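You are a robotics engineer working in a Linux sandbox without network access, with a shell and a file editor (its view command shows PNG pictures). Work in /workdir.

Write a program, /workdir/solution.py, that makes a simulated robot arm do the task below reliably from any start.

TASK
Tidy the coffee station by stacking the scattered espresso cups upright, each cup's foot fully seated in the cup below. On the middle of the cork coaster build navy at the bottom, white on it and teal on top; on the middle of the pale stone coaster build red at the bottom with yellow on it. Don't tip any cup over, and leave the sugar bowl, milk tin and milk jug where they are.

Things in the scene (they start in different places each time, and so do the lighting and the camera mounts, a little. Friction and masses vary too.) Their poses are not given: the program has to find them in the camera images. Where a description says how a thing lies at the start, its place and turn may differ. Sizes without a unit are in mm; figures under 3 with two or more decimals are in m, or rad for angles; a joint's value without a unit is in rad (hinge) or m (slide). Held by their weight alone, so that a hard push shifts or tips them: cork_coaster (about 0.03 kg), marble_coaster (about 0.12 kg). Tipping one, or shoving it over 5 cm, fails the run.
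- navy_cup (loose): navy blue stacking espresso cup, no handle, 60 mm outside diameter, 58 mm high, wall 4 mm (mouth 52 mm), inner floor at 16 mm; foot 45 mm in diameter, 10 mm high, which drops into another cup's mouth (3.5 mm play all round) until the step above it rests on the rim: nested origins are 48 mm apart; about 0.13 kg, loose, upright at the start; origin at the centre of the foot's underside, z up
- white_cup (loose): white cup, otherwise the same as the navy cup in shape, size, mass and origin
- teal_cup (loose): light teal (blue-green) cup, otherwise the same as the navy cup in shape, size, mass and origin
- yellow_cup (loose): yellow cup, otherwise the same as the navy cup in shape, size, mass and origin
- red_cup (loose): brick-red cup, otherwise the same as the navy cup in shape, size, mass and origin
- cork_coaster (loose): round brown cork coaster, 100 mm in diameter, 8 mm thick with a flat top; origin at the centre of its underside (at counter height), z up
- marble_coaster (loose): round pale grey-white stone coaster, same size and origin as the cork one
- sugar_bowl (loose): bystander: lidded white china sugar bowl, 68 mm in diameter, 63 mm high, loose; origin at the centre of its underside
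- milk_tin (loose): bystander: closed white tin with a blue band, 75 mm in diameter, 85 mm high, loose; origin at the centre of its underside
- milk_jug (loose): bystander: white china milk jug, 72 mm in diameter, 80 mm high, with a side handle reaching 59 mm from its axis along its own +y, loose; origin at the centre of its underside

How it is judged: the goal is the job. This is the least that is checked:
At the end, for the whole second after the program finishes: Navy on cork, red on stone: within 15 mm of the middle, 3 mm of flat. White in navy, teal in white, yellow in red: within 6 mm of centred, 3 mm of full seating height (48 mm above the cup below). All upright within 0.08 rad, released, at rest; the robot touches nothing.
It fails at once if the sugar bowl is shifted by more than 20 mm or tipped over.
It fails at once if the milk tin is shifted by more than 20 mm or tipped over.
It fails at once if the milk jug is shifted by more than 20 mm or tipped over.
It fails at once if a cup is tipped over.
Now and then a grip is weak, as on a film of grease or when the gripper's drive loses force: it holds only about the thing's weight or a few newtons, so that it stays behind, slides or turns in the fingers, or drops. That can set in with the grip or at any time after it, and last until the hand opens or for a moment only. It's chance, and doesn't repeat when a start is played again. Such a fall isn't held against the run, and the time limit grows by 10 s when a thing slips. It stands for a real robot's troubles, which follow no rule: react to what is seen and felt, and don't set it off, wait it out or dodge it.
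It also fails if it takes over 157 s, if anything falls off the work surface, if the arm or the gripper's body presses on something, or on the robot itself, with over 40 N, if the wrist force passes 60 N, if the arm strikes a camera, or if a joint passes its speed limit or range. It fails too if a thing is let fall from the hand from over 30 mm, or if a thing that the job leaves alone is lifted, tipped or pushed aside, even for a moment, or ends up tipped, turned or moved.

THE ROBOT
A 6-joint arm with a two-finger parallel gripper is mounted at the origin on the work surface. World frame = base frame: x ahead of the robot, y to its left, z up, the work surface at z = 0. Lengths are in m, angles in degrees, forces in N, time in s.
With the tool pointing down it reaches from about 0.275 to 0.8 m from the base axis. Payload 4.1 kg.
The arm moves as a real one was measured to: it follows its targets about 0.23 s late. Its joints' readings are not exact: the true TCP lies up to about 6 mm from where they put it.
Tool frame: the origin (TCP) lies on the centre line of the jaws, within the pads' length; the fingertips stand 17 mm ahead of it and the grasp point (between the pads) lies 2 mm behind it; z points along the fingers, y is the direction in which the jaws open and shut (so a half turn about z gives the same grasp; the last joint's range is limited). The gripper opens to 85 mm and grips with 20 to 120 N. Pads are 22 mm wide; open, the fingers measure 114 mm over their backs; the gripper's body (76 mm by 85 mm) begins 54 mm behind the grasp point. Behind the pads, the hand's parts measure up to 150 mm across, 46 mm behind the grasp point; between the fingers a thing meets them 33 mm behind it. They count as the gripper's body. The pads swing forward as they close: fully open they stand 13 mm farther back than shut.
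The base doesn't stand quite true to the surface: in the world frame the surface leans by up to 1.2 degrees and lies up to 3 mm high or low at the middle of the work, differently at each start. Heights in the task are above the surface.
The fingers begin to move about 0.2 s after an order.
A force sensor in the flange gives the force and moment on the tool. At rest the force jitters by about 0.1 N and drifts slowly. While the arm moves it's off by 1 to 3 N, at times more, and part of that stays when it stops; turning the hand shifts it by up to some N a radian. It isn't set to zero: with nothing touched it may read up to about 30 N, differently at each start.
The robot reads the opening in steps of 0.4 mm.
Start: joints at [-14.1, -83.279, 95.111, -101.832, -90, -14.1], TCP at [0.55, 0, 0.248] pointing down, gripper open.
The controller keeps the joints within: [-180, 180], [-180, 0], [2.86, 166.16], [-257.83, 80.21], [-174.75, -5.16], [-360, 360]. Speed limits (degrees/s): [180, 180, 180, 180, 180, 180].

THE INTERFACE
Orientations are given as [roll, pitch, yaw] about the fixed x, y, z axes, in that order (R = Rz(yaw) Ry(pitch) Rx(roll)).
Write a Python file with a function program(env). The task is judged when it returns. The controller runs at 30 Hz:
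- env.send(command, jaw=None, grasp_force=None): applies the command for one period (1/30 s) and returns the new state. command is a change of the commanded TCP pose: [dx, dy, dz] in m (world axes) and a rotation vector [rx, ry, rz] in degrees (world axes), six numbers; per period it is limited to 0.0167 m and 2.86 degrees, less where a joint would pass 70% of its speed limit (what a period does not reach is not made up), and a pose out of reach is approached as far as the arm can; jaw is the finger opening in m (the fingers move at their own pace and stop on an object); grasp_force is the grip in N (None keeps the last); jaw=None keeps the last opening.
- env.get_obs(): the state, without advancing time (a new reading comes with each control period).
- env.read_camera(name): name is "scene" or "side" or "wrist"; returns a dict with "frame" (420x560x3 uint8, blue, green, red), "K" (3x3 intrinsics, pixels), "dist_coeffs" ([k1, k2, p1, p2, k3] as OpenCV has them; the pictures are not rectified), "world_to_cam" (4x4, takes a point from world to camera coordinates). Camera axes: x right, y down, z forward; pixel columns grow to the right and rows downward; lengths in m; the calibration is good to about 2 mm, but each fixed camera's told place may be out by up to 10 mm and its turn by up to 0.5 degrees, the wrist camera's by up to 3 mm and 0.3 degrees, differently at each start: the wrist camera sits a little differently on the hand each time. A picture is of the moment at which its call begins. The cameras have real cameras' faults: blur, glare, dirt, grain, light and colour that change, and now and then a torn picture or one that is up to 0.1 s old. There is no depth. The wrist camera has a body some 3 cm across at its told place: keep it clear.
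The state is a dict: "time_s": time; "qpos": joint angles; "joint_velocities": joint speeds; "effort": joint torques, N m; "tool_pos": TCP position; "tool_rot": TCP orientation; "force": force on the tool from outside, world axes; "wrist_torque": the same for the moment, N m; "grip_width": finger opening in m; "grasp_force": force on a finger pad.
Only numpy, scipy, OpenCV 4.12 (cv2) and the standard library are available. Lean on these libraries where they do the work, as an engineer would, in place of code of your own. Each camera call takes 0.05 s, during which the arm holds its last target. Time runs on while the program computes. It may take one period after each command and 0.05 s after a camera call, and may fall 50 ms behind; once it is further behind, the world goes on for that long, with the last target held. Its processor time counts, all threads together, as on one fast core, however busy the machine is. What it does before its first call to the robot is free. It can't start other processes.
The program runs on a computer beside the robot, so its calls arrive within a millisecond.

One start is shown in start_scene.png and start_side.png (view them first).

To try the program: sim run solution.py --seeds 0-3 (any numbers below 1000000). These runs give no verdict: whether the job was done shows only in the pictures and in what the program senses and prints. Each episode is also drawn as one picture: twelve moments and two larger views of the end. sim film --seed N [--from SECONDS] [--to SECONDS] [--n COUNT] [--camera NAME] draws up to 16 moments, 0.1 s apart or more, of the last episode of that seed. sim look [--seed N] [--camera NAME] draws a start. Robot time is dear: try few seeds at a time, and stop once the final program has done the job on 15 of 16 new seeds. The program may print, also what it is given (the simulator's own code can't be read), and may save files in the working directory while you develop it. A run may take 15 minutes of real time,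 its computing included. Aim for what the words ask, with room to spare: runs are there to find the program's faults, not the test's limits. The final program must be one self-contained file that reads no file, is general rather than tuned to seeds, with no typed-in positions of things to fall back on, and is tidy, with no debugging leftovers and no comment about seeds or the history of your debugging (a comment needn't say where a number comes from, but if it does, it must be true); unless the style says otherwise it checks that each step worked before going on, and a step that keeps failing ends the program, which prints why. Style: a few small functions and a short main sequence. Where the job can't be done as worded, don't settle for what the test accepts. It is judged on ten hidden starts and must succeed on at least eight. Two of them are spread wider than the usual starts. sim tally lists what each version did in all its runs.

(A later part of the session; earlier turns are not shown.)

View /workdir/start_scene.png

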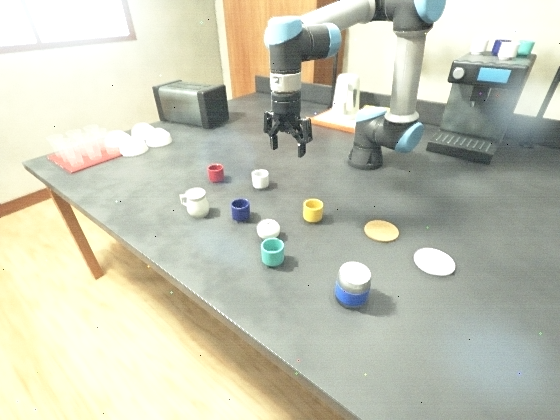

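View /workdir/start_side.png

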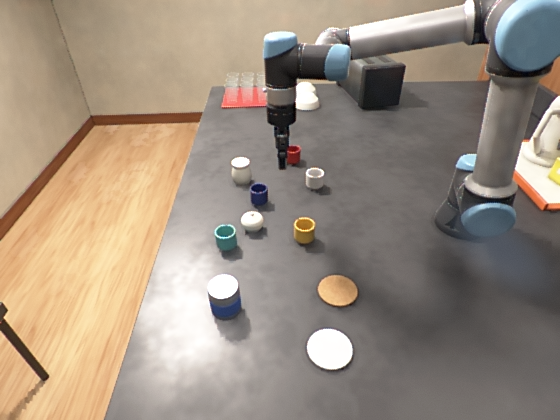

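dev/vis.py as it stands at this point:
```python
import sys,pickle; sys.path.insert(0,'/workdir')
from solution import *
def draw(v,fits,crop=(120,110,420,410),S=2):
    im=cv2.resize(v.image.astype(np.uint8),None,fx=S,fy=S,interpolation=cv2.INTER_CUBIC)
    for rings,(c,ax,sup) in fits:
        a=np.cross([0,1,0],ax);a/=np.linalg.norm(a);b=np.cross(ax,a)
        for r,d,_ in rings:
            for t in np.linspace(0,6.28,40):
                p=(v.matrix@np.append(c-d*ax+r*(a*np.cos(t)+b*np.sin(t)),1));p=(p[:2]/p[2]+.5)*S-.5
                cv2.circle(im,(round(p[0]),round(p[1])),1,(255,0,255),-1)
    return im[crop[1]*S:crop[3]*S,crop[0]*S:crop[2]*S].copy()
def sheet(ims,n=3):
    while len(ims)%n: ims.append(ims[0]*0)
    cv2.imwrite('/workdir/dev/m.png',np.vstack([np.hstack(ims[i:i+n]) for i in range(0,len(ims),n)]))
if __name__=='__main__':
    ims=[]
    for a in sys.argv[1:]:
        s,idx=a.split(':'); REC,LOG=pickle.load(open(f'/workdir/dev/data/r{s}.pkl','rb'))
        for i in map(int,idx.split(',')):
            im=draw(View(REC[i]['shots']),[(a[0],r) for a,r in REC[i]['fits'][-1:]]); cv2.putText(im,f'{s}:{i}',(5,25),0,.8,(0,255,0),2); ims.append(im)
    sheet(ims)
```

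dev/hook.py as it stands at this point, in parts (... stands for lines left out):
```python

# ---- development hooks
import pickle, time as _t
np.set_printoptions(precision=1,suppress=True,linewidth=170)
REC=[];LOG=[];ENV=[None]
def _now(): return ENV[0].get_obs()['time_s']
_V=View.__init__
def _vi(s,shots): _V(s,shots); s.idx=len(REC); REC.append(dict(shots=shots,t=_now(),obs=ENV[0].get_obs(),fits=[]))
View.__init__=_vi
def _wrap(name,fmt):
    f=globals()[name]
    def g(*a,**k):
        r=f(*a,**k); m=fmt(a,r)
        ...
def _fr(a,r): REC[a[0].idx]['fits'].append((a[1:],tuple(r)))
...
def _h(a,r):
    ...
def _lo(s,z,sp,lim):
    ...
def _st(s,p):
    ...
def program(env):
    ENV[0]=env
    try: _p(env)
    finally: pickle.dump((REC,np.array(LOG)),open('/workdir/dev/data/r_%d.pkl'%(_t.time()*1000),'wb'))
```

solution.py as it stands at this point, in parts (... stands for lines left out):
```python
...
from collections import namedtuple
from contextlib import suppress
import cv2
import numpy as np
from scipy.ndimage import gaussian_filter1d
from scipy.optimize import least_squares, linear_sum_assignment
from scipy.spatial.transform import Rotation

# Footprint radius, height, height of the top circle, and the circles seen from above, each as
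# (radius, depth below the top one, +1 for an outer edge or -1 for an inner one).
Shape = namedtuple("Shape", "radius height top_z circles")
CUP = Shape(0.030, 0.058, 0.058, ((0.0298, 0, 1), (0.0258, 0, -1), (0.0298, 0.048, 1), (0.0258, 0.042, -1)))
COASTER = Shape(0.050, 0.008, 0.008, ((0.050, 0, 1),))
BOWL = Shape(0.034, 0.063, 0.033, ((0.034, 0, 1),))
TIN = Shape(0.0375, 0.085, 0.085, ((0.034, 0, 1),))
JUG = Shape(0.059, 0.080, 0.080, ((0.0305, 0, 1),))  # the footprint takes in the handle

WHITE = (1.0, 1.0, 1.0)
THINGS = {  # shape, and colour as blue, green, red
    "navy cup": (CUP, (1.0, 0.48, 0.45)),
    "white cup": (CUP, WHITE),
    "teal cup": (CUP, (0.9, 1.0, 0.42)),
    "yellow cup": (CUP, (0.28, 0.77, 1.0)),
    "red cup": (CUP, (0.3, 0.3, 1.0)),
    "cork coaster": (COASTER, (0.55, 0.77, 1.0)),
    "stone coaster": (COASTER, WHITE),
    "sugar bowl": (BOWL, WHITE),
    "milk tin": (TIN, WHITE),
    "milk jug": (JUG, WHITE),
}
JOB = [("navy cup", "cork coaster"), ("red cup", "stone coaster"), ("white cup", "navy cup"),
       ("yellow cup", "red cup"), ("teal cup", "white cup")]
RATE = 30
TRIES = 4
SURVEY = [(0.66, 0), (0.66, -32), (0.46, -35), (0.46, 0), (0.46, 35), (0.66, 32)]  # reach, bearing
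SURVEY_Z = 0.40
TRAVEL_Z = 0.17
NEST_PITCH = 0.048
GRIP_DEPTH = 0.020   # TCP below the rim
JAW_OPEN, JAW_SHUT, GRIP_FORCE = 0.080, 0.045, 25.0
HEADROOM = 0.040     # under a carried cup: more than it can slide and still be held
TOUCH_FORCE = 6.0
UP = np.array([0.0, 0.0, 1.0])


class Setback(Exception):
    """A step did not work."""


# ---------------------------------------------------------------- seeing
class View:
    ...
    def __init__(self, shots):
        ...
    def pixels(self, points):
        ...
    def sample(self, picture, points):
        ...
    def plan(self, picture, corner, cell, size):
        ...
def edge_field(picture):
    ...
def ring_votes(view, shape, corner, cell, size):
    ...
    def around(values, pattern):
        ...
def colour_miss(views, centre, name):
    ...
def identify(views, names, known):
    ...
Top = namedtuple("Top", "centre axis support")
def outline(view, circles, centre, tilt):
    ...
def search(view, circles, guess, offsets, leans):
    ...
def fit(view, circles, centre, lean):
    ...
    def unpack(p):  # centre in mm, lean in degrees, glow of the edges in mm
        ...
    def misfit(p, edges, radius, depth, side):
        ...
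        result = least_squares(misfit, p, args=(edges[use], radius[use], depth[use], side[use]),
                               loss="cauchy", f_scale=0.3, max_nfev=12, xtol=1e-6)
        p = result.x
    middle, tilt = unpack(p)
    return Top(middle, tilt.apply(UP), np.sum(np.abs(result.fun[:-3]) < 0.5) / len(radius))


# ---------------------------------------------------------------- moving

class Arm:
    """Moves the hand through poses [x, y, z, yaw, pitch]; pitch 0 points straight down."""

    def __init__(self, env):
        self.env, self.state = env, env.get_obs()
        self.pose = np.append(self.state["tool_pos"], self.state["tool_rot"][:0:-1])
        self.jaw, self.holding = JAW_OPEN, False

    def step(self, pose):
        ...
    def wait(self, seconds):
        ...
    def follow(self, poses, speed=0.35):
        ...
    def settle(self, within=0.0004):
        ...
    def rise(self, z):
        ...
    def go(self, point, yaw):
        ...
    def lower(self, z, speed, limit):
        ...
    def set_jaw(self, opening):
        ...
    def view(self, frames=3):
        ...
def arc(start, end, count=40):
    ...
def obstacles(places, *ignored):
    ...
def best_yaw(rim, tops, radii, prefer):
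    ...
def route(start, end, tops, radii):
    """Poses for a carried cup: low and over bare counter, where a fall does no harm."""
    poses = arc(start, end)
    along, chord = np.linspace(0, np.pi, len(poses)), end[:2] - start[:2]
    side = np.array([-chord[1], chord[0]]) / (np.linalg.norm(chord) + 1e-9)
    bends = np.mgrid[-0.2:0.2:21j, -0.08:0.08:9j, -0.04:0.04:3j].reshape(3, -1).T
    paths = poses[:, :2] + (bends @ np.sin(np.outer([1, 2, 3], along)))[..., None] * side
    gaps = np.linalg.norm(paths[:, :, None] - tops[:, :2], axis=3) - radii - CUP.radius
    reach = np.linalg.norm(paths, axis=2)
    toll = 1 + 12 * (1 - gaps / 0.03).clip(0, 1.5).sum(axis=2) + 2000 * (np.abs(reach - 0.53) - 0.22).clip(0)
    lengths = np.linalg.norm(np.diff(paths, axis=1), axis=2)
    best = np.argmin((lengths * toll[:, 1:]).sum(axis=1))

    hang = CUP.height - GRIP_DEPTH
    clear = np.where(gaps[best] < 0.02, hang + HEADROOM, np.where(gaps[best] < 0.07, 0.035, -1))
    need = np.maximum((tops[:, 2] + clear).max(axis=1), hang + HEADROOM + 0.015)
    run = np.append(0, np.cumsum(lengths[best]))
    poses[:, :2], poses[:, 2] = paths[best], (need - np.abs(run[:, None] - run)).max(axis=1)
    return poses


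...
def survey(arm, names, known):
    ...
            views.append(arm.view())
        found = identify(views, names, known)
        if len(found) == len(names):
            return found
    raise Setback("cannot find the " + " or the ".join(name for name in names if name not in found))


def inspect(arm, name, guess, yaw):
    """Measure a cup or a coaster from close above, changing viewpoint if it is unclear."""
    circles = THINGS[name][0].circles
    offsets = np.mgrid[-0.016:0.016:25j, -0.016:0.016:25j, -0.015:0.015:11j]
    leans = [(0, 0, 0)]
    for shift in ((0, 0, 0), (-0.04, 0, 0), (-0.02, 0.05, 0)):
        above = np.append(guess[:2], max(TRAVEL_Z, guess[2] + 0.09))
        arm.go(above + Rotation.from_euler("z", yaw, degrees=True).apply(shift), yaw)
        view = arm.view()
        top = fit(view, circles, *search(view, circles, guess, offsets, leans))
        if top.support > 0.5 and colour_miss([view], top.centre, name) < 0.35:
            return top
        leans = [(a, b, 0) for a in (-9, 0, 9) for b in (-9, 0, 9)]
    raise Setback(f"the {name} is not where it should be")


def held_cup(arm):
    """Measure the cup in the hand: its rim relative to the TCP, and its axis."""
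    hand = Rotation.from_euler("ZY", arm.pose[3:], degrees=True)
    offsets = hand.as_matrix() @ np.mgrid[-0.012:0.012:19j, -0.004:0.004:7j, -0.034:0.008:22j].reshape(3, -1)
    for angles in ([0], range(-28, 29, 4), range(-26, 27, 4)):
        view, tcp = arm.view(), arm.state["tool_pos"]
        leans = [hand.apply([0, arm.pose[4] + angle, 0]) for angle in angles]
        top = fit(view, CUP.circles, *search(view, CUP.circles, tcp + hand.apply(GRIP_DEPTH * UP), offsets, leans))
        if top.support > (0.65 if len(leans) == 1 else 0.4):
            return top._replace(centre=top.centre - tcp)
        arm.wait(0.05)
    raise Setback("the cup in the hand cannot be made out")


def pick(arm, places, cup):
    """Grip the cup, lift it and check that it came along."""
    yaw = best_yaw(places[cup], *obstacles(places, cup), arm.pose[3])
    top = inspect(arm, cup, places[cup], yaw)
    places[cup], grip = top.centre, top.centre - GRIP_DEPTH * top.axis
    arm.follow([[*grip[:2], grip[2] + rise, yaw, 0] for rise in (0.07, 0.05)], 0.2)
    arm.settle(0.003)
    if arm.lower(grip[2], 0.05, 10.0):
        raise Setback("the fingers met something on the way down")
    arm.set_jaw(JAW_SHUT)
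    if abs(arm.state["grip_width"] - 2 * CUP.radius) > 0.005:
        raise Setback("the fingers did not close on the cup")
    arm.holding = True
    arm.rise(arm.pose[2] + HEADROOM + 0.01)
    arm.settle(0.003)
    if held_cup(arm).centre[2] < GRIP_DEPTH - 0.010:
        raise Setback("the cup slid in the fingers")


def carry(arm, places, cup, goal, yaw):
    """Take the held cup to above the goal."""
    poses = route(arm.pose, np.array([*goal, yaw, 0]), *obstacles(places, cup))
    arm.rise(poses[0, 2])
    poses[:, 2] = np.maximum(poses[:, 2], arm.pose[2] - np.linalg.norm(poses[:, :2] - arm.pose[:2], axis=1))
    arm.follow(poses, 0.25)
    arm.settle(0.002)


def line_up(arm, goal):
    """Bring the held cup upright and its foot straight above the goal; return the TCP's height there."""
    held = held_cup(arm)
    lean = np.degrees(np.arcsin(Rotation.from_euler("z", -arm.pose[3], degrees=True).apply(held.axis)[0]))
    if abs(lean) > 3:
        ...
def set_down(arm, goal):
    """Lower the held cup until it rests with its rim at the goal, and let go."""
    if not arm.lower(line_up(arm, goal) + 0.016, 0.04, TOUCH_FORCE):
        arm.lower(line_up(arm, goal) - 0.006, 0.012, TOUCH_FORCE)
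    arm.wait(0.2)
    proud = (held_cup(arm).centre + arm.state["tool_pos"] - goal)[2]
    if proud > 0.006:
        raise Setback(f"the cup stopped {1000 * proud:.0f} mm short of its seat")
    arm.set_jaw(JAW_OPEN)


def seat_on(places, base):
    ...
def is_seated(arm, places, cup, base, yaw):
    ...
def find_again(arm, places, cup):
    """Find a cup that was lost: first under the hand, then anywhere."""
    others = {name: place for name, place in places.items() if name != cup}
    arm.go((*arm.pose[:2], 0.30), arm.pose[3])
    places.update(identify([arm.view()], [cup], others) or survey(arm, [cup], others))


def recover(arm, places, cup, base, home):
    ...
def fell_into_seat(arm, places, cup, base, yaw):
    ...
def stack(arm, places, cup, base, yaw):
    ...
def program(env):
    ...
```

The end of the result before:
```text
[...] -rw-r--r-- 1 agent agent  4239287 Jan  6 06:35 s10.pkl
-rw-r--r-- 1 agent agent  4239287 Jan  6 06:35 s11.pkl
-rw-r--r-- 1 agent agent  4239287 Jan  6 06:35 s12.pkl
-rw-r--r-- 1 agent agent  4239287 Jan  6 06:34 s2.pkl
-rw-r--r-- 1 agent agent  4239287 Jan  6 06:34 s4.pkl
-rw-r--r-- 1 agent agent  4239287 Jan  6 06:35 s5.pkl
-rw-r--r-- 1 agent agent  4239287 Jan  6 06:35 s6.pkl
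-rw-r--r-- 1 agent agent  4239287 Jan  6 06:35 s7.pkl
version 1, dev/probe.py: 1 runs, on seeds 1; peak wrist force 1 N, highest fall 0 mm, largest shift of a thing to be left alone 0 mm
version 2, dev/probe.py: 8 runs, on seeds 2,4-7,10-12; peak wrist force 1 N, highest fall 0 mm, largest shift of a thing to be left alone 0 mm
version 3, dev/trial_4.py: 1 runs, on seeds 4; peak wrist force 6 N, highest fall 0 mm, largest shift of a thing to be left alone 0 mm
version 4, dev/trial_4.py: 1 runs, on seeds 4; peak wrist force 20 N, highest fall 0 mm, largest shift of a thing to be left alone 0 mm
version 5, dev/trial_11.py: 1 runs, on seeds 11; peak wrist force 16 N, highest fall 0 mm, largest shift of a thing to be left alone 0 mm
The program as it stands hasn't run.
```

```bash
cd /workdir; rm dev/data/r*.pkl; sed -i 's/((0.050, 0, 1),)/((0.0496, 0, 1),)/' solution.py
sed -i "s/REC.append(dict(shots=shots,/REC.append(dict(shots=[dict(shots[-1],frame=np.sort([q['frame'] for q in shots],axis=0)[len(shots)\/\/2])],/" dev/hook.py
cat > dev/go.sh <<'E'
#!/bin/bash
cd /workdir; cat solution.py ${EXTRA} dev/hook.py > dev/trial.py
for s in "$@"; do ( sed "s#data/r_%d.pkl'%(_t.time()\*1000)#data/r$s.pkl'#" dev/trial.py > dev/trial_$s.py; sim run dev/trial_$s.py --seeds $s > dev/log$s.txt 2>&1; rm dev/trial_$s.py ) & done; wait
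for s in "$@"; do cat dev/log$s.txt; done
E
time dev/go.sh 0 2 6 7 | grep -v "held_cup.*sup 0.[789].* f 2[678]$"
```

```text
seed 0: ran (91.56 s, 1.71 s of it while the program computed)
  peaks (forces smoothed over 0.04 s; joint_speed as a share of its limit): {'wrist_N': 17.08, 'joint_speed': 0.42}
  printed:
    12.8 identify navy cup [ 358 -337] white cup [ 658 -294] teal cup [496 164] yellow cup [580 234] red cup [532 433] cork coaster [ 652 -185] stone coaster [548   4] sugar bowl [652 -34] milk tin [682 350] milk jug [ 740 -354]
    16.1 inspect cork coaster yaw 54 d [-0.5 -1.5  5.4] at [ 651.5 -187.5   13.4] lean [-0.2  0.6] sup 1.00 v6
    18.4 inspect navy cup yaw 52 d [ 0.  -0.6  1.4] at [ 358.  -338.6   59.4] lean [-0.1  0.2] sup 0.90 v7
    27.6 lower touch True above floor 6.7
    29.9 inspect navy cup yaw 54 d [-0.8 -0.9 -1.7] at [ 650.8 -188.4   69.7] lean [-0.2  0.2] sup 0.77 v12
    31.6 inspect stone coaster yaw 15 d [ 0.5 -1.4  8. ] at [548.5   2.6  16. ] lean [ 0.1 -0.7] sup 1.00 v13
    34.3 inspect red cup yaw 14 d [ 0.9 -1.  12.3] at [532.9 433.   70.3] lean [-0.2 -1.1] sup 0.81 v14
    44.9 lower touch True above floor 3.8
    47.2 inspect red cup yaw 15 d [ 0.6  0.1 -0.9] at [549.2   2.8  73.1] lean [-0.  -0.7] sup 0.80 v19
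    49.4 inspect white cup yaw -49 d [-0.3  4.6  4. ] at [ 657.7 -289.4   62. ] lean [-0.5 -0.6] sup 0.68 v20
    56.2 held_cup [ 0.1 -1.3 20.7] lean [ 0.3 -0.7] sup 0.61 v23 w 58.5 f 28
    57.9 held_cup [ 0.1 -1.3 20.6] lean [ 0.3 -0.7] sup 0.60 v25 w 58.5 f 28
    59.4 lower touch True above floor 7.9
    60.0 held_cup [-0.1 -1.1 20.4] lean [ 0.3 -0.5] sup 0.59 v27 w 58.5 f 28
    61.9 inspect white cup yaw 54 d [-0.3 -0.5  1.1] at [ 650.4 -188.9  118.9] lean [0. 0.] sup 0.51 v28
    64.5 inspect yellow cup yaw 52 d [ 0.5 -0.8 10.3] at [580.5 233.2  68.3] lean [-0.1 -0.4] sup 0.88 v29
    73.4 lower touch True above floor 5.5
    75.7 inspect yellow cup yaw 15 d [ 0.5 -0.1  0.8] at [549.6   2.7 121.9] lean [-0.6 -0.6] sup 0.84 v34
    77.2 inspect teal cup yaw 13 d [-1.1 -0.5  7.7] at [494.9 163.5  65.7] lean [-0.3 -0.5] sup 0.90 v35
    87.9 lower touch True above floor 6.6
    90.3 inspect teal cup yaw 54 d [-0.4 -0.5 -0.1] at [ 650.  -189.4  166.7] lean [ 0.1 -0.1] sup 0.77 v40
    Both stacks are built.
seed 0 drawn, picture: /workdir/pics/film_16_0.png
1 run
seed 2: ran (119.33 s, 4.15 s of it while the program computed)
  peaks (forces smoothed over 0.04 s; joint_speed as a share of its limit): {'wrist_N': 22.38, 'joint_speed': 0.4}
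  printed:
    12.8 identify navy cup [638  89] white cup [534 433] teal cup [394 174] yellow cup [462  80] red cup [ 500 -510] cork coaster [ 562 -118] stone coaster [ 394 -199] sugar bowl [614 -20] milk tin [692 304] milk jug [ 650 -339]
    15.8 inspect cork coaster yaw 33 d [ 1.3 -0.3 -0.4] at [ 563.3 -118.3    7.6] lean [0.3 0.7] sup 1.00 v6
    17.5 inspect navy cup yaw 43 d [-1.3  1.5  2.9] at [636.7  91.5  60.9] lean [-0.5  0.1] sup 0.84 v7
    27.4 lower touch True above floor 7.0
    29.7 inspect navy cup yaw 33 d [ 0.1 -0.7  0.1] at [ 563.4 -119.    65.7] lean [-0.3  0. ] sup 0.87 v12
    31.3 inspect stone coaster yaw 33 d [-0.3 -1.2 -2.2] at [ 393.7 -201.2    5.8] lean [-0.4  0.5] sup 1.00 v13
    33.5 inspect red cup yaw 34 d [-1.1 -0.8 -4.4] at [ 498.9 -510.8   53.6] lean [-0.1  0.4] sup 0.90 v14
    43.0 lower touch True above floor 5.3
    red cup, try 1: the red cup is not where it should be
    65.2 identify red cup [ 398 -207]
    red cup, try 2: the red cup is not where it should be
    88.7 identify red cup [ 398 -207]
    red cup, try 3: the red cup is not where it should be
    112.1 identify red cup [ 398 -207]
    red cup, try 4: the red cup is not where it should be
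    Stopped: the red cup could not be put on the stone coaster.
seed 2 drawn, picture: /workdir/pics/film_15_2.png
1 run
seed 6: ran (104.22 s, 1.67 s of it while the program computed)
  peaks (forces smoothed over 0.04 s; joint_speed as a share of its limit): {'wrist_N': 16.27, 'joint_speed': 0.4}
  printed:
    12.7 identify navy cup [364 280] white cup [550 -10] teal cup [500 520] yellow cup [ 484 -306] red cup [ 470 -197] cork coaster [ 592 -162] stone coaster [630 148] sugar bowl [650  26] milk tin [714 348] milk jug [ 734 -354]
    15.9 inspect cork coaster yaw 30 d [ 1.  -0.4  5.8] at [ 593.  -162.4   13.8] lean [0.9 0.1] sup 1.00 v6
    18.8 inspect navy cup yaw 28 d [ 3.  -1.5  8.2] at [367.  278.5  66.2] lean [ 0.4 -1.2] sup 0.64 v7
    29.3 lower touch True above floor 6.6
    31.7 inspect navy cup yaw 30 d [0.7 0.4 1.2] at [ 593.7 -162.    72.9] lean [0.6 0.3] sup 0.75 v12
    33.8 inspect stone coaster yaw 48 d [ 0.5 -0.   6.6] at [630.5 148.   14.6] lean [1.  0.1] sup 1.00 v13
    36.2 inspect red cup yaw 57 d [1.  0.1 6.8] at [ 471.  -197.9   64.8] lean [0.4 0.8] sup 0.88 v14
    39.9 held_cup [ 1.3 -1.1 19.4] lean [ 1.3 -0.4] sup 0.84 v15 w 58.1 f 35
    43.4 held_cup [-0.9  0.1 12.9] lean [0.4 0.8] sup 0.67 v16 w 58.1 f 35
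    44.5 held_cup [-0.2 -0.2 14.5] lean [0.5 0.3] sup 0.68 v17 w 58.1 f 35
    46.9 lower touch False above floor 0.0
    47.3 held_cup [ 1.  -1.1 20.5] lean [1.  0.1] sup 0.77 v18 w 58.1 f 37
    49.3 inspect red cup yaw 48 d [2.  0.6 0.8] at [632.4 148.6  73.4] lean [0.7 0.3] sup 0.83 v19
    50.8 inspect white cup yaw 49 d [0.6 0.5 6.2] at [550.6  -9.5  64.2] lean [0.6 0.3] sup 0.90 v20
    white cup, try 1: the cup slipped out of the hand
    57.0 identify white cup [552 -10]
    58.6 inspect navy cup yaw 30 d [ 0.3 -0.   0.4] at [ 594.  -162.1   73.3] lean [1.3 0.8] sup 0.76 v22
    60.1 inspect white cup yaw 29 d [-0.4  0.   6.3] at [551.6 -10.   64.3] lean [0.7 0. ] sup 0.89 v23
    63.7 held_cup [ 0.4 -1.1 18.7] lean [ 0.8 -0.4] sup 0.83 v24 w 58.1 f 29
    65.5 held_cup [ 0.4 -1.1 18.8] lean [ 0.7 -0.3] sup 0.83 v25 w 58.1 f 29
    66.9 held_cup [ 0.6 -1.1 19.2] lean [ 0.8 -0.3] sup 0.86 v26 w 58.1 f 29
    69.2 lower touch False above floor 0.0
    69.6 held_cup [ 0.6 -1.  24.5] lean [ 0.9 -0.2] sup 0.88 v27 w 58.1 f 29
    71.5 inspect white cup yaw 30 d [ 0.3 -0.2 -1.4] at [ 594.3 -162.2  119.9] lean [0.7 0.3] sup 0.88 v28
    73.1 inspect yellow cup yaw 28 d [-0.7  2.7  8. ] at [ 483.3 -303.3   66. ] lean [0.8 0.5] sup 0.93 v29
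    83.7 lower touch True above floor 6.4
    86.0 inspect yellow cup yaw 48 d [1.  0.1 1.3] at [633.4 148.7 122.7] lean [0.7 0.1] sup 0.81 v34
    88.5 inspect teal cup yaw 46 d [ 3.9 -2.3 10.8] at [503.9 517.7  68.8] lean [ 0.3 -0.3] sup 0.95 v35
    100.5 lower touch True above floor 7.2
    102.9 inspect teal cup yaw 30 d [ 0.2 -0.2  0.4] at [ 594.5 -162.5  168.3] lean [0.8 0.4] sup 0.81 v40
    Both stacks are built.
seed 6 drawn, picture: /workdir/pics/film_13_6.png
1 run
seed 7: ran (90.41 s, 1.84 s of it while the program computed)
  peaks (forces smoothed over 0.04 s; joint_speed as a share of its limit): {'wrist_N': 12.85, 'joint_speed': 0.49}
  printed:
    12.8 identify navy cup [606  58] white cup [488 336] teal cup [574 -44] yellow cup [490 192] red cup [ 358 -333] cork coaster [676 194] stone coaster [ 586 -341] sugar bowl [690  10] milk tin [716 314] milk jug [ 726 -326]
    14.9 inspect cork coaster yaw 31 d [ 0.7 -0.   9.4] at [676.7 194.   17.4] lean [ 0.5 -0.5] sup 1.00 v6
    17.3 inspect navy cup yaw 115 d [0.4 0.9 5.5] at [606.4  58.9  63.5] lean [-0.6 -0.2] sup 0.82 v7
    26.7 lower touch True above floor 6.7
    29.0 inspect navy cup yaw 31 d [-0.5 -1.2 -0.1] at [676.2 192.8  75.3] lean [-0.8 -0.5] sup 0.86 v12
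    32.1 inspect stone coaster yaw 30 d [-1.6  0.2  0.4] at [ 584.4 -341.8    8.4] lean [0.7 0.5] sup 1.00 v13
    33.9 inspect red cup yaw 32 d [-0.9 -0.4 -3.4] at [ 357.1 -334.4   54.6] lean [-0.1 -0. ] sup 0.95 v14
    43.4 lower touch True above floor 6.1
    45.7 inspect red cup yaw 30 d [-0.3 -0.6 -0.4] at [ 584.2 -342.4   66.1] lean [-0.1 -0.1] sup 0.96 v19
    49.6 inspect white cup yaw 30 d [ 4.7 -1.6 10.5] at [492.7 334.4  68.5] lean [-0.2 -0.8] sup 0.72 v20
    58.4 lower touch True above floor 6.6
    60.6 inspect white cup yaw 31 d [-0.  -0.7  1.1] at [676.1 192.1 124.4] lean [-0.5 -0.4] sup 0.80 v25
    62.2 inspect yellow cup yaw 31 d [ 0.8 -0.7  7.6] at [490.8 191.3  65.6] lean [-0.2 -0.7] sup 0.94 v26
    73.0 lower touch True above floor 6.9
    75.2 inspect yellow cup yaw 30 d [-0.1 -0.7  1. ] at [ 584.1 -343.1  115. ] lean [ 0. -0.] sup 0.90 v31
    77.3 inspect teal cup yaw 31 d [0.2 1.7 4.1] at [574.2 -42.3  62.1] lean [-0.2 -0.3] sup 0.95 v32
    86.7 lower touch True above floor 6.0
    89.0 inspect teal cup yaw 31 d [-1.  -0.8 -1. ] at [675.2 191.3 171.4] lean [-0.2 -0.5] sup 0.96 v37
    Both stacks are built.
seed 7 drawn, picture: /workdir/pics/film_14_7.png
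1 run

real	2m56.201s
user	0m0.142s
sys	0m0.063s
```

```bash
cd /workdir; python3 dev/vis.py 2:19,20,21 6:16,18 0:28; python3 - <<'E'
import pickle,numpy as np
np.set_printoptions(precision=2,suppress=True,linewidth=170)
R,L=pickle.load(open('dev/data/r2.pkl','rb'))
for i in range(19,23): print(i,R[i]['t'],[f[1] for f in R[i]['fits']])
R,L=pickle.load(open('dev/data/r6.pkl','rb'))
for r in L[(L[:,0]>52)&(L[:,0]<56)][::3]: print(r[0].round(2),r[3].round(4)*1000,r[4:7],r[7]*1000,r[8])
E
```

View /workdir/dev/m.png

```text
19 45.375 [(array([ 0.39, -0.2 ,  0.06]), array([-0.,  0.,  1.]), np.float64(0.8982035928143712))]
20 46.3917 [(array([ 0.39, -0.2 ,  0.06]), array([-0.01, -0.01,  1.  ]), np.float64(0.9139072847682119))]
21 47.5583 [(array([ 0.39, -0.2 ,  0.06]), array([-0.,  0.,  1.]), np.float64(0.975609756097561))]
22 49.125 [(array([ 0.39, -0.2 ,  0.06]), array([-0.,  0.,  1.]), np.float64(0.8734939759036144))]
52.02 89.30000000000001 [-8.81  8.64  1.58] 80.185 0.0
52.12 84.9 [-7.85  8.5   1.25] 80.185 0.0
52.22 80.19999999999999 [-8.61  8.31  0.98] 80.185 0.0
52.32 75.30000000000001 [-9.02  8.03  1.06] 80.185 0.0
52.42 70.4 [-8.91  8.29  1.12] 80.185 0.0
52.52 65.4 [-8.55  7.98  0.6 ] 80.185 0.0
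52.62 60.400000000000006 [-8.3   7.93  1.79] 80.185 0.0
52.72 55.4 [-8.58  8.02  1.3 ] 80.185 0.0
52.82 50.5 [-9.02  7.76  1.62] 80.185 0.0
52.92 47.199999999999996 [-8.86  8.03  1.17] 80.185 0.0
53.02 45.5 [-8.33  8.45  0.93] 80.185 0.0
53.12 44.8 [-8.47  8.14  0.77] 80.185 0.0
53.22 44.4 [-8.34  8.05  1.  ] 80.185 0.0
53.32 44.3 [-8.5   8.18  1.27] 80.185 0.0
53.42 44.2 [-8.27  7.92  1.22] 67.545 0.0
53.52 44.4 [-8.89  8.29  4.49] 59.25000000000001 26.678425250574946
53.62 44.4 [-8.86  8.33  4.78] 59.25000000000001 26.68671688064933
53.72 44.3 [-8.65  7.92  1.3 ] 58.46 11.303943267121213
53.82 44.2 [-8.56  7.54  1.3 ] 58.46 3.3201868225478393
53.92 45.400000000000006 [-8.05  7.5  -0.17] 58.46 3.1246779272623826
54.02 52.5 [-8.66  8.22 -0.72] 58.46 2.448757145812124
54.12 65.69999999999999 [-8.58  8.51  0.42] 58.46 2.0087726478777768
54.22 79.10000000000001 [-8.77  7.58  0.79] 55.695 0.0
54.32 87.2 [-8.75  8.38  1.31] 45.03 0.0
54.42 91.1 [-8.34  7.69  0.83] 45.03 0.0
54.52 92.8 [-8.38  8.23  0.88] 53.324999999999996 0.0
54.62 93.60000000000001 [-8.47  8.07  0.62] 67.545 0.0
54.72 93.89999999999999 [-8.32  7.8   0.63] 79.79 0.0
54.82 94.10000000000001 [-8.43  7.66  0.75] 80.185 0.0
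54.92 94.10000000000001 [-8.62  7.69  0.69] 80.185 0.0
55.02 94.3 [-8.71  7.77  0.47] 80.185 0.0
55.12 96.60000000000001 [-8.36  8.01 -0.09] 80.185 0.0
55.22 103.4 [-8.54  6.81 -0.73] 80.185 0.0
55.32 115.7 [-8.54  8.01  0.16] 80.185 0.0
55.42 133.0 [-9.4   7.54  0.2 ] 80.185 0.0
55.52 153.79999999999998 [-9.19  7.88  0.21] 80.185 0.0
55.62 176.1 [-8.34  7.28  0.97] 80.185 0.0
55.72 197.8 [-9.24  9.65  1.17] 80.185 0.0
55.82 216.5 [-8.54  8.83  1.72] 80.185 0.0
55.92 230.2 [-8.2   8.2   2.21] 80.185 0.0
```

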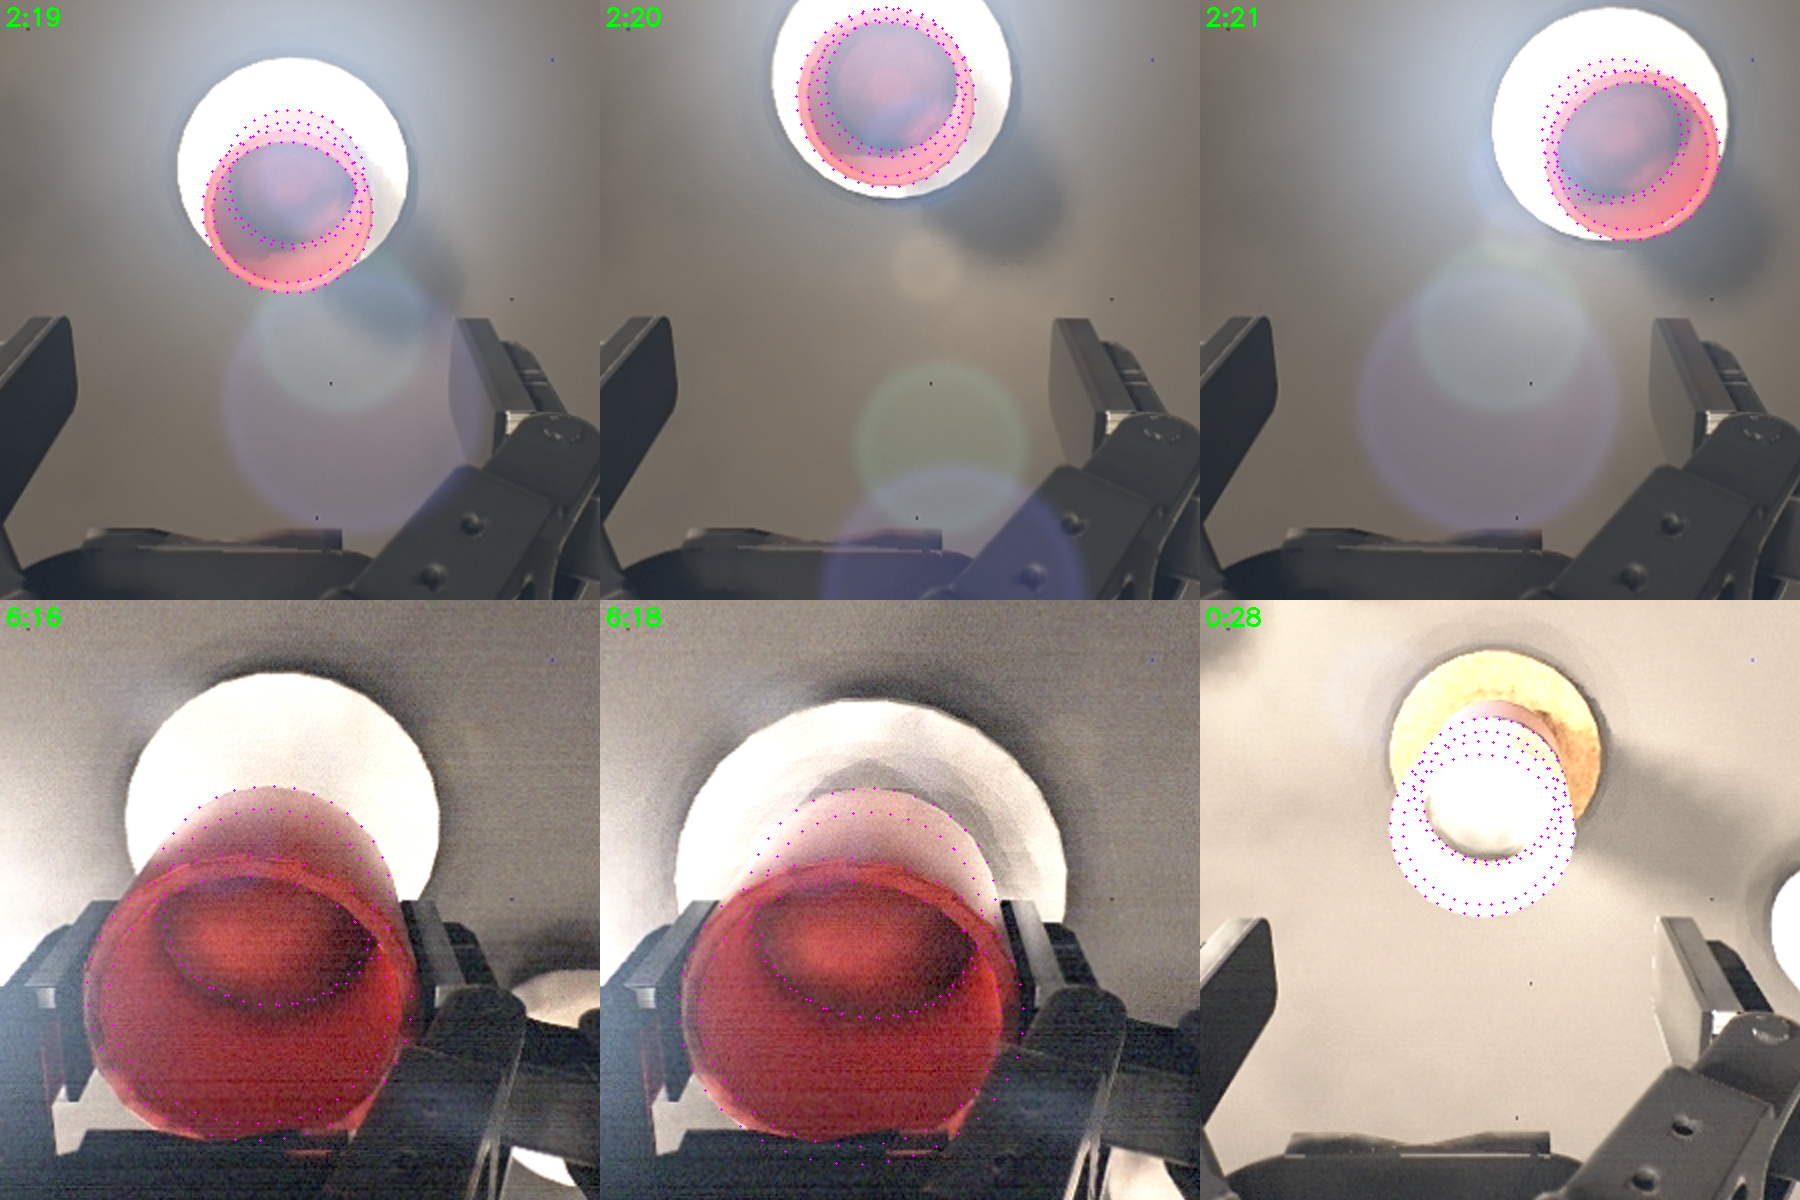

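```bash
cd /workdir/dev; cat > t3.py <<'E'
from vis import *
import solution, time, re
cv2.setNumThreads(1)
np.set_printoptions(precision=1,suppress=True,linewidth=200)
def groups(s):
    REC,L=pickle.load(open(f'data/r{s}.pkl','rb')); out=[];last=None
    for i,r in enumerate(REC):
        h=.055<r['obs']['grip_width']<.064
        if h and not last: out.append([])
        if h: out[-1].append((i,r))
        last=h
    return out
def run(grid,noise,seeds,verbose=False):
    rng=np.random.default_rng(0);errs=[];sups=[];t=time.process_time()
    for s in seeds:
        for g in groups(s):
            res=[]
            for i,r in g[:3]:
                sh=dict(r['shots'][0]); sh['frame']=(sh['frame']+rng.normal(0,noise,(420,560,3))).clip(0,255).astype(np.uint8)
                v=View([sh]);tcp=r['obs']['tool_pos'];T=Rotation.from_euler('z',r['obs']['tool_rot'][2],degrees=True)
                f=fit(v,CUP.circles,*search(v,CUP.circles,tcp+UP*.02,T.as_matrix()@grid.reshape(3,-1),[np.zeros(3)]))
                res.append(np.append(T.inv().apply(f.centre-tcp-.048*f.axis)*1000+[0,0,48],f.support*10))
            res=np.array(res); errs.append(np.ptp(res[:,:3],axis=0)); sups+=list(res[:,3])
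            if verbose or errs[-1][0]>1: print(s,g[0][0],res.ravel())
    print('noise',noise,'mean',np.mean(errs,0).round(2).tolist(),'max',np.max(errs,0),'sup',np.percentile(sups,[0,10,50]),(time.process_time()-t)/len(sups))
if __name__=='__main__':
  for grid in (np.mgrid[-0.012:0.012:19j, -0.004:0.004:7j, -0.034:0.008:22j],np.mgrid[-0.009:0.009:31j, -0.0045:0.0045:16j, -0.034:0.008:29j]):
    for n in (0,8): run(grid,n,(0,2,6,7))
E
python3 t3.py
```

```text
6 15 [ 0.4 -0.7 19.3  8.4 -1.5 -0.4 12.8  7.  -0.7 -0.5 14.6  6.8]
6 30 [ 0.1 -0.9 18.9  9.4 -2.7 -1.   8.2  6.3  0.1 -0.9 19.5  8.6]
noise 0 mean [0.62, 0.32, 1.82] max [ 2.8  0.7 11.3] sup [6.1 7.1 8.3] 0.1547488722745098
0 8 [ 0.8 -0.7 21.4  8.4 -0.1 -0.6 20.3  7.8  1.1 -0.4 22.1  7.6]
6 15 [ 0.4 -0.7 19.3  8.2 -1.9 -0.1 11.5  7.6 -1.  -0.5 13.4  6.6]
noise 8 mean [0.56, 0.35, 1.49] max [2.2 0.7 7.7] sup [6.6 7.6 8.3] 0.14525881647058825
6 15 [ 0.3 -0.7 19.1  8.6 -1.2 -0.6 14.5  7.4 -1.2 -0.6 13.1  6.6]
6 30 [ 0.1 -0.9 18.9  9.5 -1.1 -0.8 14.3  7.2  0.1 -0.8 19.6  8.7]
noise 0 mean [0.52, 0.33, 1.47] max [1.5 0.7 6. ] sup [6.2 7.3 8.2] 0.183243624627451
0 8 [ 0.8 -0.7 21.5  8.4  0.  -0.6 20.7  6.9  1.2 -0.5 22.7  7.5]
6 15 [ 0.4 -0.7 19.4  8.5 -1.9 -0.2 11.7  6.8 -1.  -0.4 13.6  6.3]
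noise 8 mean [0.58, 0.37, 1.87] max [2.2 0.9 7.7] sup [6.3 7.6 8.4] 0.19142692756862745
```

```bash
cd /workdir/dev; cat > t4.py <<'E'
from t3 import *
def run(noise,seeds,verbose=False):
    rng=np.random.default_rng(0);errs=[];sups=[]
    for s in seeds:
        for g in groups(s):
            res=[];prev=np.array([0,0,.02])
            for i,r in g[:3]:
                sh=dict(r['shots'][0]); sh['frame']=(sh['frame']+rng.normal(0,noise,(420,560,3))).clip(0,255).astype(np.uint8)
                v=View([sh]);tcp=r['obs']['tool_pos'];T=Rotation.from_euler('z',r['obs']['tool_rot'][2],degrees=True)
                grid=np.mgrid[-0.003:0.003:13j, -0.0045:0.0045:19j, 0:0:1j]
                f=fit(v,CUP.circles,*search(v,CUP.circles,tcp+T.apply(prev),T.as_matrix()@grid.reshape(3,-1),[np.zeros(3)]))
                res.append(np.append(T.inv().apply(f.centre-tcp-.048*f.axis)*1000+[0,0,48],f.support*10))
            res=np.array(res); errs.append(np.ptp(res[:,:3],axis=0)); sups+=list(res[:,3])
            if verbose or errs[-1][0]>1: print(s,g[0][0],res.ravel())
    print('noise',noise,'mean',np.mean(errs,0).round(2).tolist(),'max',np.max(errs,0),'sup',np.percentile(sups,[0,10,50]))
run(0,(0,2,6,7),True);run(8,(0,2,6,7))
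R,L=pickle.load(open('data/r6.pkl','rb'))
sheet([draw(View(R[i]['shots']),[],(150,180,350,380),3) for i in (15,16,17,30,31,32)])
E
python3 t4.py
```

View /workdir/dev/m.png

```text
0 8 [ 0.7 -0.8 21.1  8.4  0.9 -0.1 22.   7.4  1.1 -0.3 22.1  7.2]
0 15 [-0.5 -0.6 18.9  9.  -1.  -0.3 19.1  8.2 -0.6 -0.8 19.4  7.3]
0 21 [-0.4 -0.7 20.   8.  -0.1 -0.7 20.8  6.2 -0.2 -0.7 20.7  6.1]
0 30 [ 0.  -0.9 18.9  9.6  0.1 -0.7 19.2  8.9 -0.2 -1.  19.2  8.7]
0 36 [-0.2 -0.7 19.3  8.7 -0.2 -0.2 19.6  8.   0.4 -0.6 20.5  7.8]
2 8 [ 0.3 -0.3 20.3  8.1  0.5 -0.6 20.8  7.5  0.3 -0.3 21.2  7.3]
2 15 [ 0.2 -0.3 19.6  9.  -0.2 -0.6 19.5  9.1 -0.1 -0.3 19.6  8.8]
6 8 [ 0.3 -0.8 21.3  8.4 -0.2 -0.4 21.3  7.5  0.1 -1.  21.8  7.6]
6 15 [ 0.3 -0.8 19.5  8.5 -0.  -0.8 19.7  8.1  0.2 -0.6 19.2  7.8]
6 24 [-0.3 -0.8 18.3  8.3 -0.1 -0.6 18.9  8.4 -0.1 -0.9 19.1  8.6]
6 30 [ 0.1 -0.9 19.   9.4 -0.2 -0.8 19.5  9.   0.1 -0.8 19.6  8.6]
6 36 [-0.4 -0.5 19.2  8.4 -0.5 -0.3 19.5  8.4  0.  -0.6 20.4  7.9]
7 8 [ 0.7  0.4 19.5  7.7  0.9  0.2 20.3  9.   1.   0.3 20.4  9. ]
7 15 [ 0.9  0.8 19.9  9.   0.4  1.1 20.   8.2  0.6  0.8 20.5  7.9]
7 21 [ 0.6  0.8 21.   7.4  0.2  1.2 18.9  8.1  0.1  0.9 19.   8. ]
7 27 [ 0.9  0.7 20.9  8.6  0.8  1.2 19.7  9.2  0.6  1.  19.8  9. ]
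7 33 [ 0.7  0.7 19.2  8.2  0.4  0.7 19.7  8.8  1.1  0.6 20.3  9.1]
noise 0 mean [0.4, 0.34, 0.85] max [0.7 0.7 2.1] sup [6.1 7.4 8.4]
0 8 [ 0.7 -0.7 20.5  8.1 -0.1 -0.7 20.1  7.6  1.1 -0.5 22.5  6.9]
noise 8 mean [0.45, 0.34, 1.24] max [1.2 0.7 2.7] sup [6.9 7.6 8.2]
```

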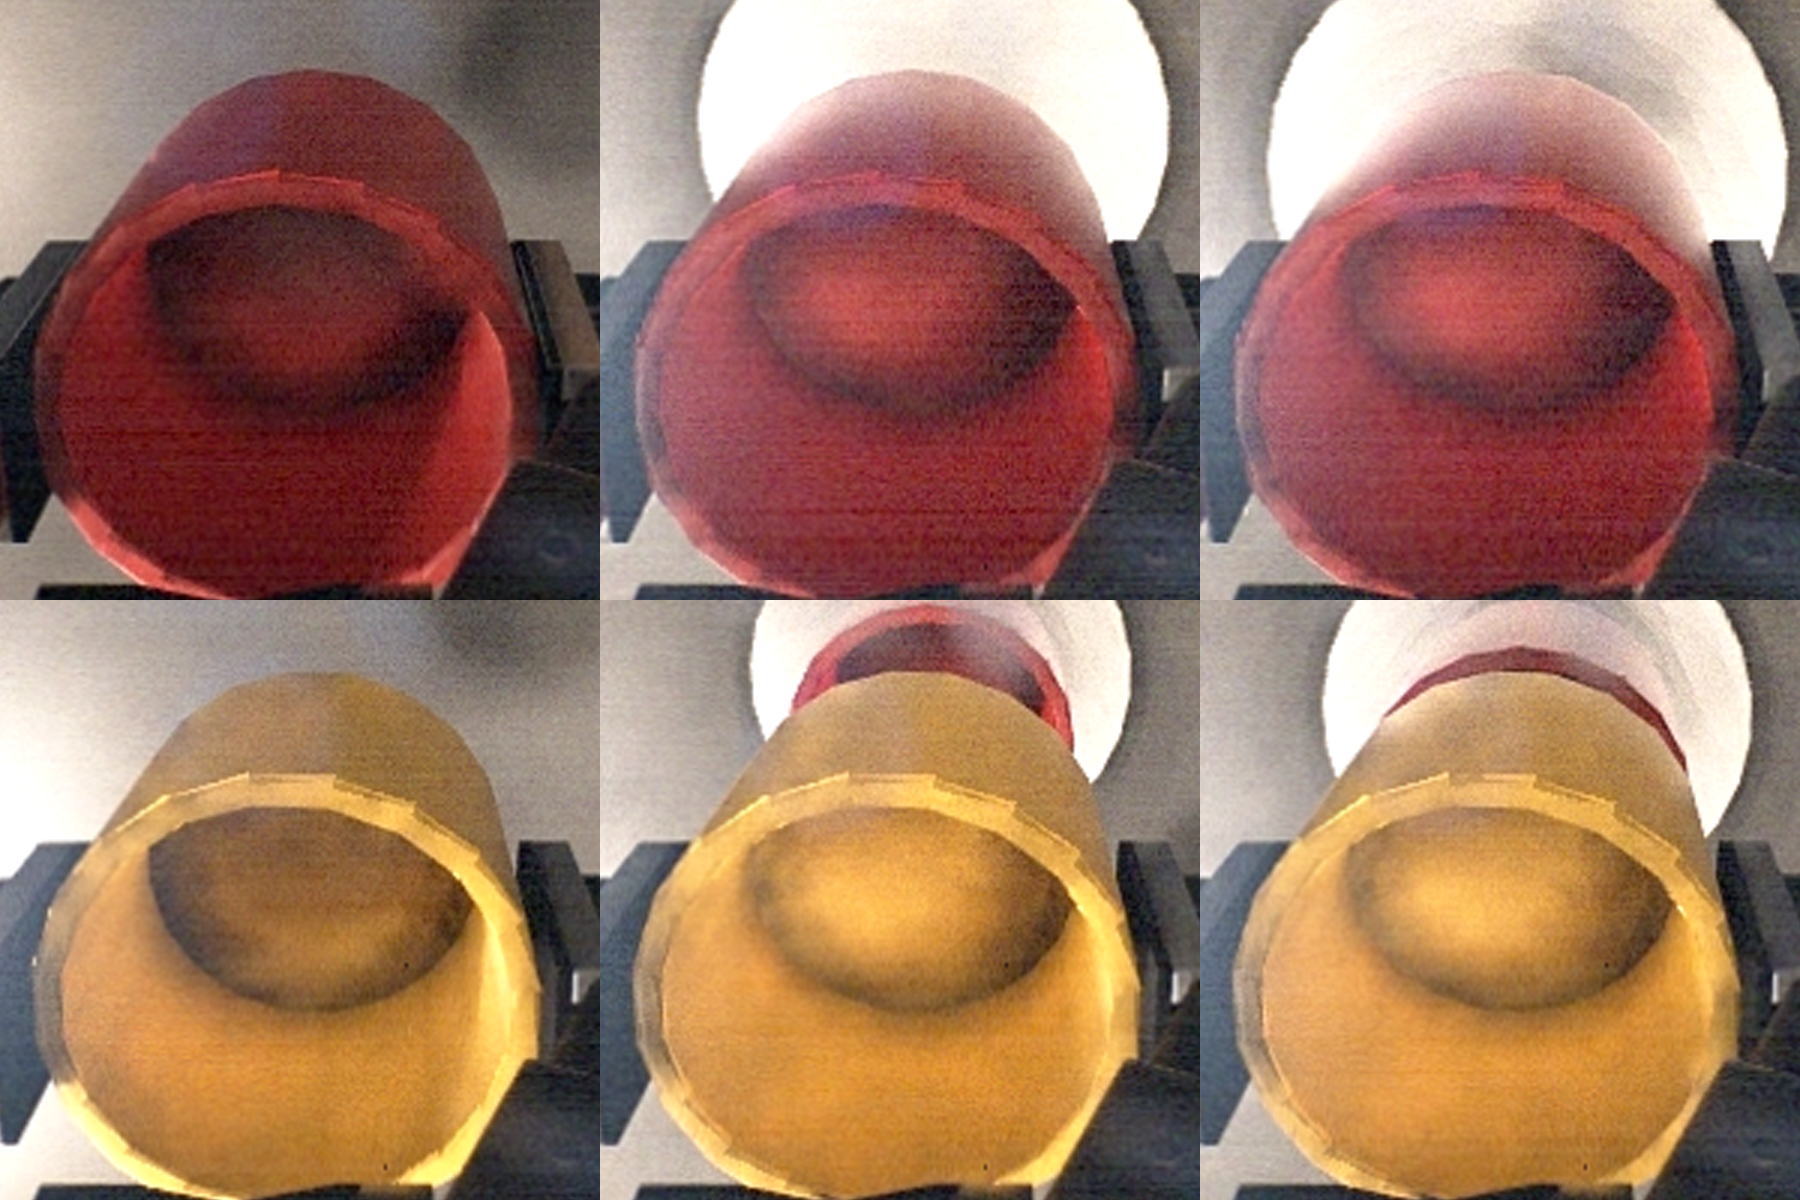

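```bash
cd /workdir; cat > dev/ed.py <<'E'
s=open('solution.py').read()
a=s.index('def inspect('); b=s.index('def carry(')
s=s[:a]+'''def inspect(arm, name, guess, yaw):
    """Measure a cup or a coaster from close above, changing viewpoint if it is unclear."""
    circles = THINGS[name][0].circles
    offsets = np.mgrid[-0.016:0.016:25j, -0.016:0.016:25j, -0.021:0.021:15j]
    above = np.append(guess[:2], max(TRAVEL_Z, guess[2] + 0.09))
    leans, tops = [(0, 0, 0)], []
    for shift in ((0, 0, 0), (-0.04, 0, 0), (-0.02, 0.05, 0)):
        arm.go(above + Rotation.from_euler("z", yaw, degrees=True).apply(shift), yaw)
        view = arm.view()
        tops.append(fit(view, circles, *search(view, circles, guess, offsets, leans)))
        if tops[-1].support > CLEAR_FIT:
            break
        leans = [(a, b, 0) for a in (-9, 0, 9) for b in (-9, 0, 9)]
    return best_fit(tops, f"the {name} is not where it should be")


def held_cup(arm):
    """Measure the cup in the hand (rim relative to the TCP): as gripped, slid, or slid and turned."""
    hand = Rotation.from_euler("ZY", arm.pose[3:], degrees=True)
    gripped = hand.as_matrix() @ np.mgrid[-0.003:0.003:13j, -0.005:0.005:21j, 0:1].reshape(3, -1)
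    slid = hand.as_matrix() @ np.mgrid[-0.012:0.012:27j, -0.005:0.005:11j, -0.034:0.010:23j].reshape(3, -1)
    view, tcp, tops = arm.view(), arm.state["tool_pos"], []
    for offsets, angles in ((gripped, [0]), (slid, [0]), (slid, range(-28, 29, 4))):
        leans = [hand.apply([0, angle, 0]) for angle in angles]
        tops.append(fit(view, CUP.circles, *search(view, CUP.circles, tcp + hand.apply(GRIP_DEPTH * UP), offsets, leans)))
        if len(tops) > 1 and max(top.support for top in tops) > 0.75:
            break
    top = best_fit(tops, "the cup in the hand cannot be made out")
    return top._replace(centre=top.centre - tcp)


def check_grip(arm):
    if abs(arm.state["grip_width"] - 2 * CUP.radius) > 0.005:
        raise Setback("the fingers are not closed on the cup")
    if arm.state["grasp_force"] < 0.4 * GRIP_FORCE:
        raise Setback("the grip is weak")


def pick(arm, places, cup):
    """Grip the cup, lift it and check that it came along."""
    yaw = best_yaw(places[cup], *obstacles(places, cup), arm.pose[3])
    top = inspect(arm, cup, places[cup], yaw)
    places[cup], grip = top.centre, top.centre - GRIP_DEPTH * top.axis
    arm.follow([[*grip[:2], grip[2] + rise, yaw, 0] for rise in (0.07, 0.05)], 0.2)
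    arm.settle(0.003)
    if arm.lower(grip[2], 0.05, 10.0):
        raise Setback("the fingers met something on the way down")
    arm.set_jaw(JAW_SHUT)
    check_grip(arm)
    arm.holding = True
    arm.rise(arm.pose[2] + HEADROOM + 0.01)
    arm.settle(0.003)
    check_grip(arm)
    if held_cup(arm).centre[2] < GRIP_DEPTH - 0.010:
        raise Setback("the cup slid in the fingers")


'''+s[b:]
s=s.replace('''# ---------------------------------------------------------------- moving''','''def best_fit(tops, complaint):
    top = max(tops, key=lambda t: t.support)
    if top.support < POOR_FIT:
        raise Setback(complaint)
    return top


# ---------------------------------------------------------------- moving''')
s=s.replace("TOUCH_FORCE = 6.0\n","TOUCH_FORCE = 6.0\nCLEAR_FIT, POOR_FIT = 0.6, 0.4  # share of an outline that lies on edges in the picture\n")
s=s.replace("0.080, 0.045, 25.0","0.080, 0.045, 20.0").replace("+ 0.016, 0.04, TOUCH","+ 0.016, 0.03, TOUCH").replace("< 0.07, 0.035, -1","< 0.07, 0.042, -1")
s=s.replace('''    arm.go((*arm.pose[:2], 0.30), arm.pose[3])
''','''    within_reach = min(1, 0.7 / np.hypot(*arm.pose[:2]))
    arm.go((*(within_reach * arm.pose[:2]), SURVEY_Z), arm.pose[3])
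''')
s=s.replace('''        self.pose = np.append(self.state["tool_pos"], self.state["tool_rot"][:0:-1])
''','''        _, pitch, yaw = self.state["tool_rot"]
        self.pose = np.array([*self.state["tool_pos"], yaw, pitch])
''')
open('solution.py','w').write(s)
E
python3 dev/ed.py; cd dev; cat > t5.py <<'E'
from t3 import *
off=np.mgrid[-0.016:0.016:25j, -0.016:0.016:25j, -0.021:0.021:15j]
leans = [(a, b, 0) for a in (-9, 0, 9) for b in (-9, 0, 9)]
for s in (0,6,7):
    REC,L=pickle.load(open(f'data/r{s}.pkl','rb'))
    for i,r in enumerate(REC):
        if r['fits'] and r['obs']['grip_width']>.07:
            a,(c,ax,sup)=r['fits'][-1]; v=View(r['shots']); cup=len(a[0])>1
            g=c+UP*(.048 if cup else .058)
            f=fit(v,CUP.circles,*search(v,CUP.circles,g,off,leans))
            print(s,i,cup,'true %.2f wrong %.2f'%(sup,f.support),(f.centre-g)*1000,np.degrees(f.axis[:2]))
E
python3 t5.py
```

```text
0 6 False true 1.00 wrong 0.45 [16.5  1.8 18. ] [-7.  -7.6]
0 7 True true 0.90 wrong 0.53 [ 11.    9.  -24.4] [8.9 8.4]
0 12 True true 0.77 wrong 0.43 [  1.8   3.2 -24.3] [9.8 7.8]
0 13 False true 1.00 wrong 0.21 [ 37.3   8.9 109.9] [-27.6 -14.8]
0 14 True true 0.81 wrong 0.49 [ 10.   -0.4 -27.9] [ 2.6 -2. ]
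0 19 True true 0.80 wrong 0.41 [  6.7  -0.4 -10.5] [9.4 0.3]
0 20 True true 0.68 wrong 0.60 [  5.2  -9.3 -15.2] [1.5 1.6]
0 28 True true 0.51 wrong 0.42 [  4.1   5.8 -20.7] [-9.6  0.9]
0 29 True true 0.88 wrong 0.51 [ 10.6   9.5 -19.3] [1.1 7.7]
0 34 True true 0.84 wrong 0.46 [ 12.2  -1.1 -23. ] [ 0.9 -7.5]
0 35 True true 0.90 wrong 0.64 [  9.2   0.5 -19.1] [0.1 2.6]
0 40 True true 0.77 wrong 0.43 [  3.6   4.9 -24.2] [-8.7 -0. ]
6 6 False true 1.00 wrong 0.57 [15.  -4.6 21.8] [-9.3 -8.5]
6 7 True true 0.64 wrong 0.65 [ 6.4  7.6 -6.4] [9.1 8.8]
6 12 True true 0.75 wrong 0.65 [  8.6   2.6 -23.6] [-8.7  1.2]
6 13 False true 1.00 wrong 0.33 [ 4.5 12.2 21.3] [-8.7 -8.7]
6 14 True true 0.88 wrong 0.62 [  7.7   3.4 -20.9] [ -7.2 -10.5]
6 19 True true 0.83 wrong 0.68 [  6.7   5.1 -21.5] [-0.  -0.1]
6 20 True true 0.90 wrong 0.66 [  6.9   5.3 -19. ] [-0.  -1.8]
6 22 True true 0.76 wrong 0.61 [  9.    2.9 -22.2] [-9.7  0.8]
6 23 True true 0.89 wrong 0.73 [  8.3   2.6 -19.3] [-1.1 -0.8]
6 28 True true 0.88 wrong 0.67 [  8.9   2.9 -19.2] [-0.7 -1.3]
6 29 True true 0.93 wrong 0.65 [  8.8   2.2 -18.5] [-1.1 -0.3]
6 34 True true 0.81 wrong 0.64 [  6.1   5.  -22.9] [-1.4  0.1]
6 35 True true 0.95 wrong 0.63 [  6.4   5.  -21.3] [-1.3 -1.2]
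6 40 True true 0.81 wrong 0.70 [  8.9   3.3 -20.2] [-0.9  2.6]
7 6 False true 1.00 wrong 0.54 [10.2 13.1 22.8] [-9.4 -0.1]
7 7 True true 0.82 wrong 0.43 [ -4.4  13.5 -20.4] [-8.3 10. ]
7 12 True true 0.86 wrong 0.47 [ 14.5   6.1 -20.2] [10.7  7.1]
7 13 False true 1.00 wrong 0.19 [29.1 10.1 65.6] [-0.9 13.9]
7 14 True true 0.95 wrong 0.47 [ 13.6   6.  -16.5] [8.8 0.9]
7 19 True true 0.96 wrong 0.59 [  9.1   3.1 -18.2] [4.6 1.3]
7 20 True true 0.72 wrong 0.41 [  9.9   4.1 -18.6] [13.   8.9]
7 25 True true 0.80 wrong 0.46 [  9.9   3.4 -19.4] [ 6.9 -1.2]
7 26 True true 0.94 wrong 0.45 [ 11.2   3.8 -15.3] [ 6.6 -2.5]
7 31 True true 0.90 wrong 0.36 [ 14.1   5.5 -20.1] [8.  7.4]
7 32 True true 0.95 wrong 0.53 [ 14.4   4.3 -16.1] [ 6.4 -1.7]
7 37 True true 0.96 wrong 0.45 [ 14.3   5.8 -19.7] [7.  6.7]
```

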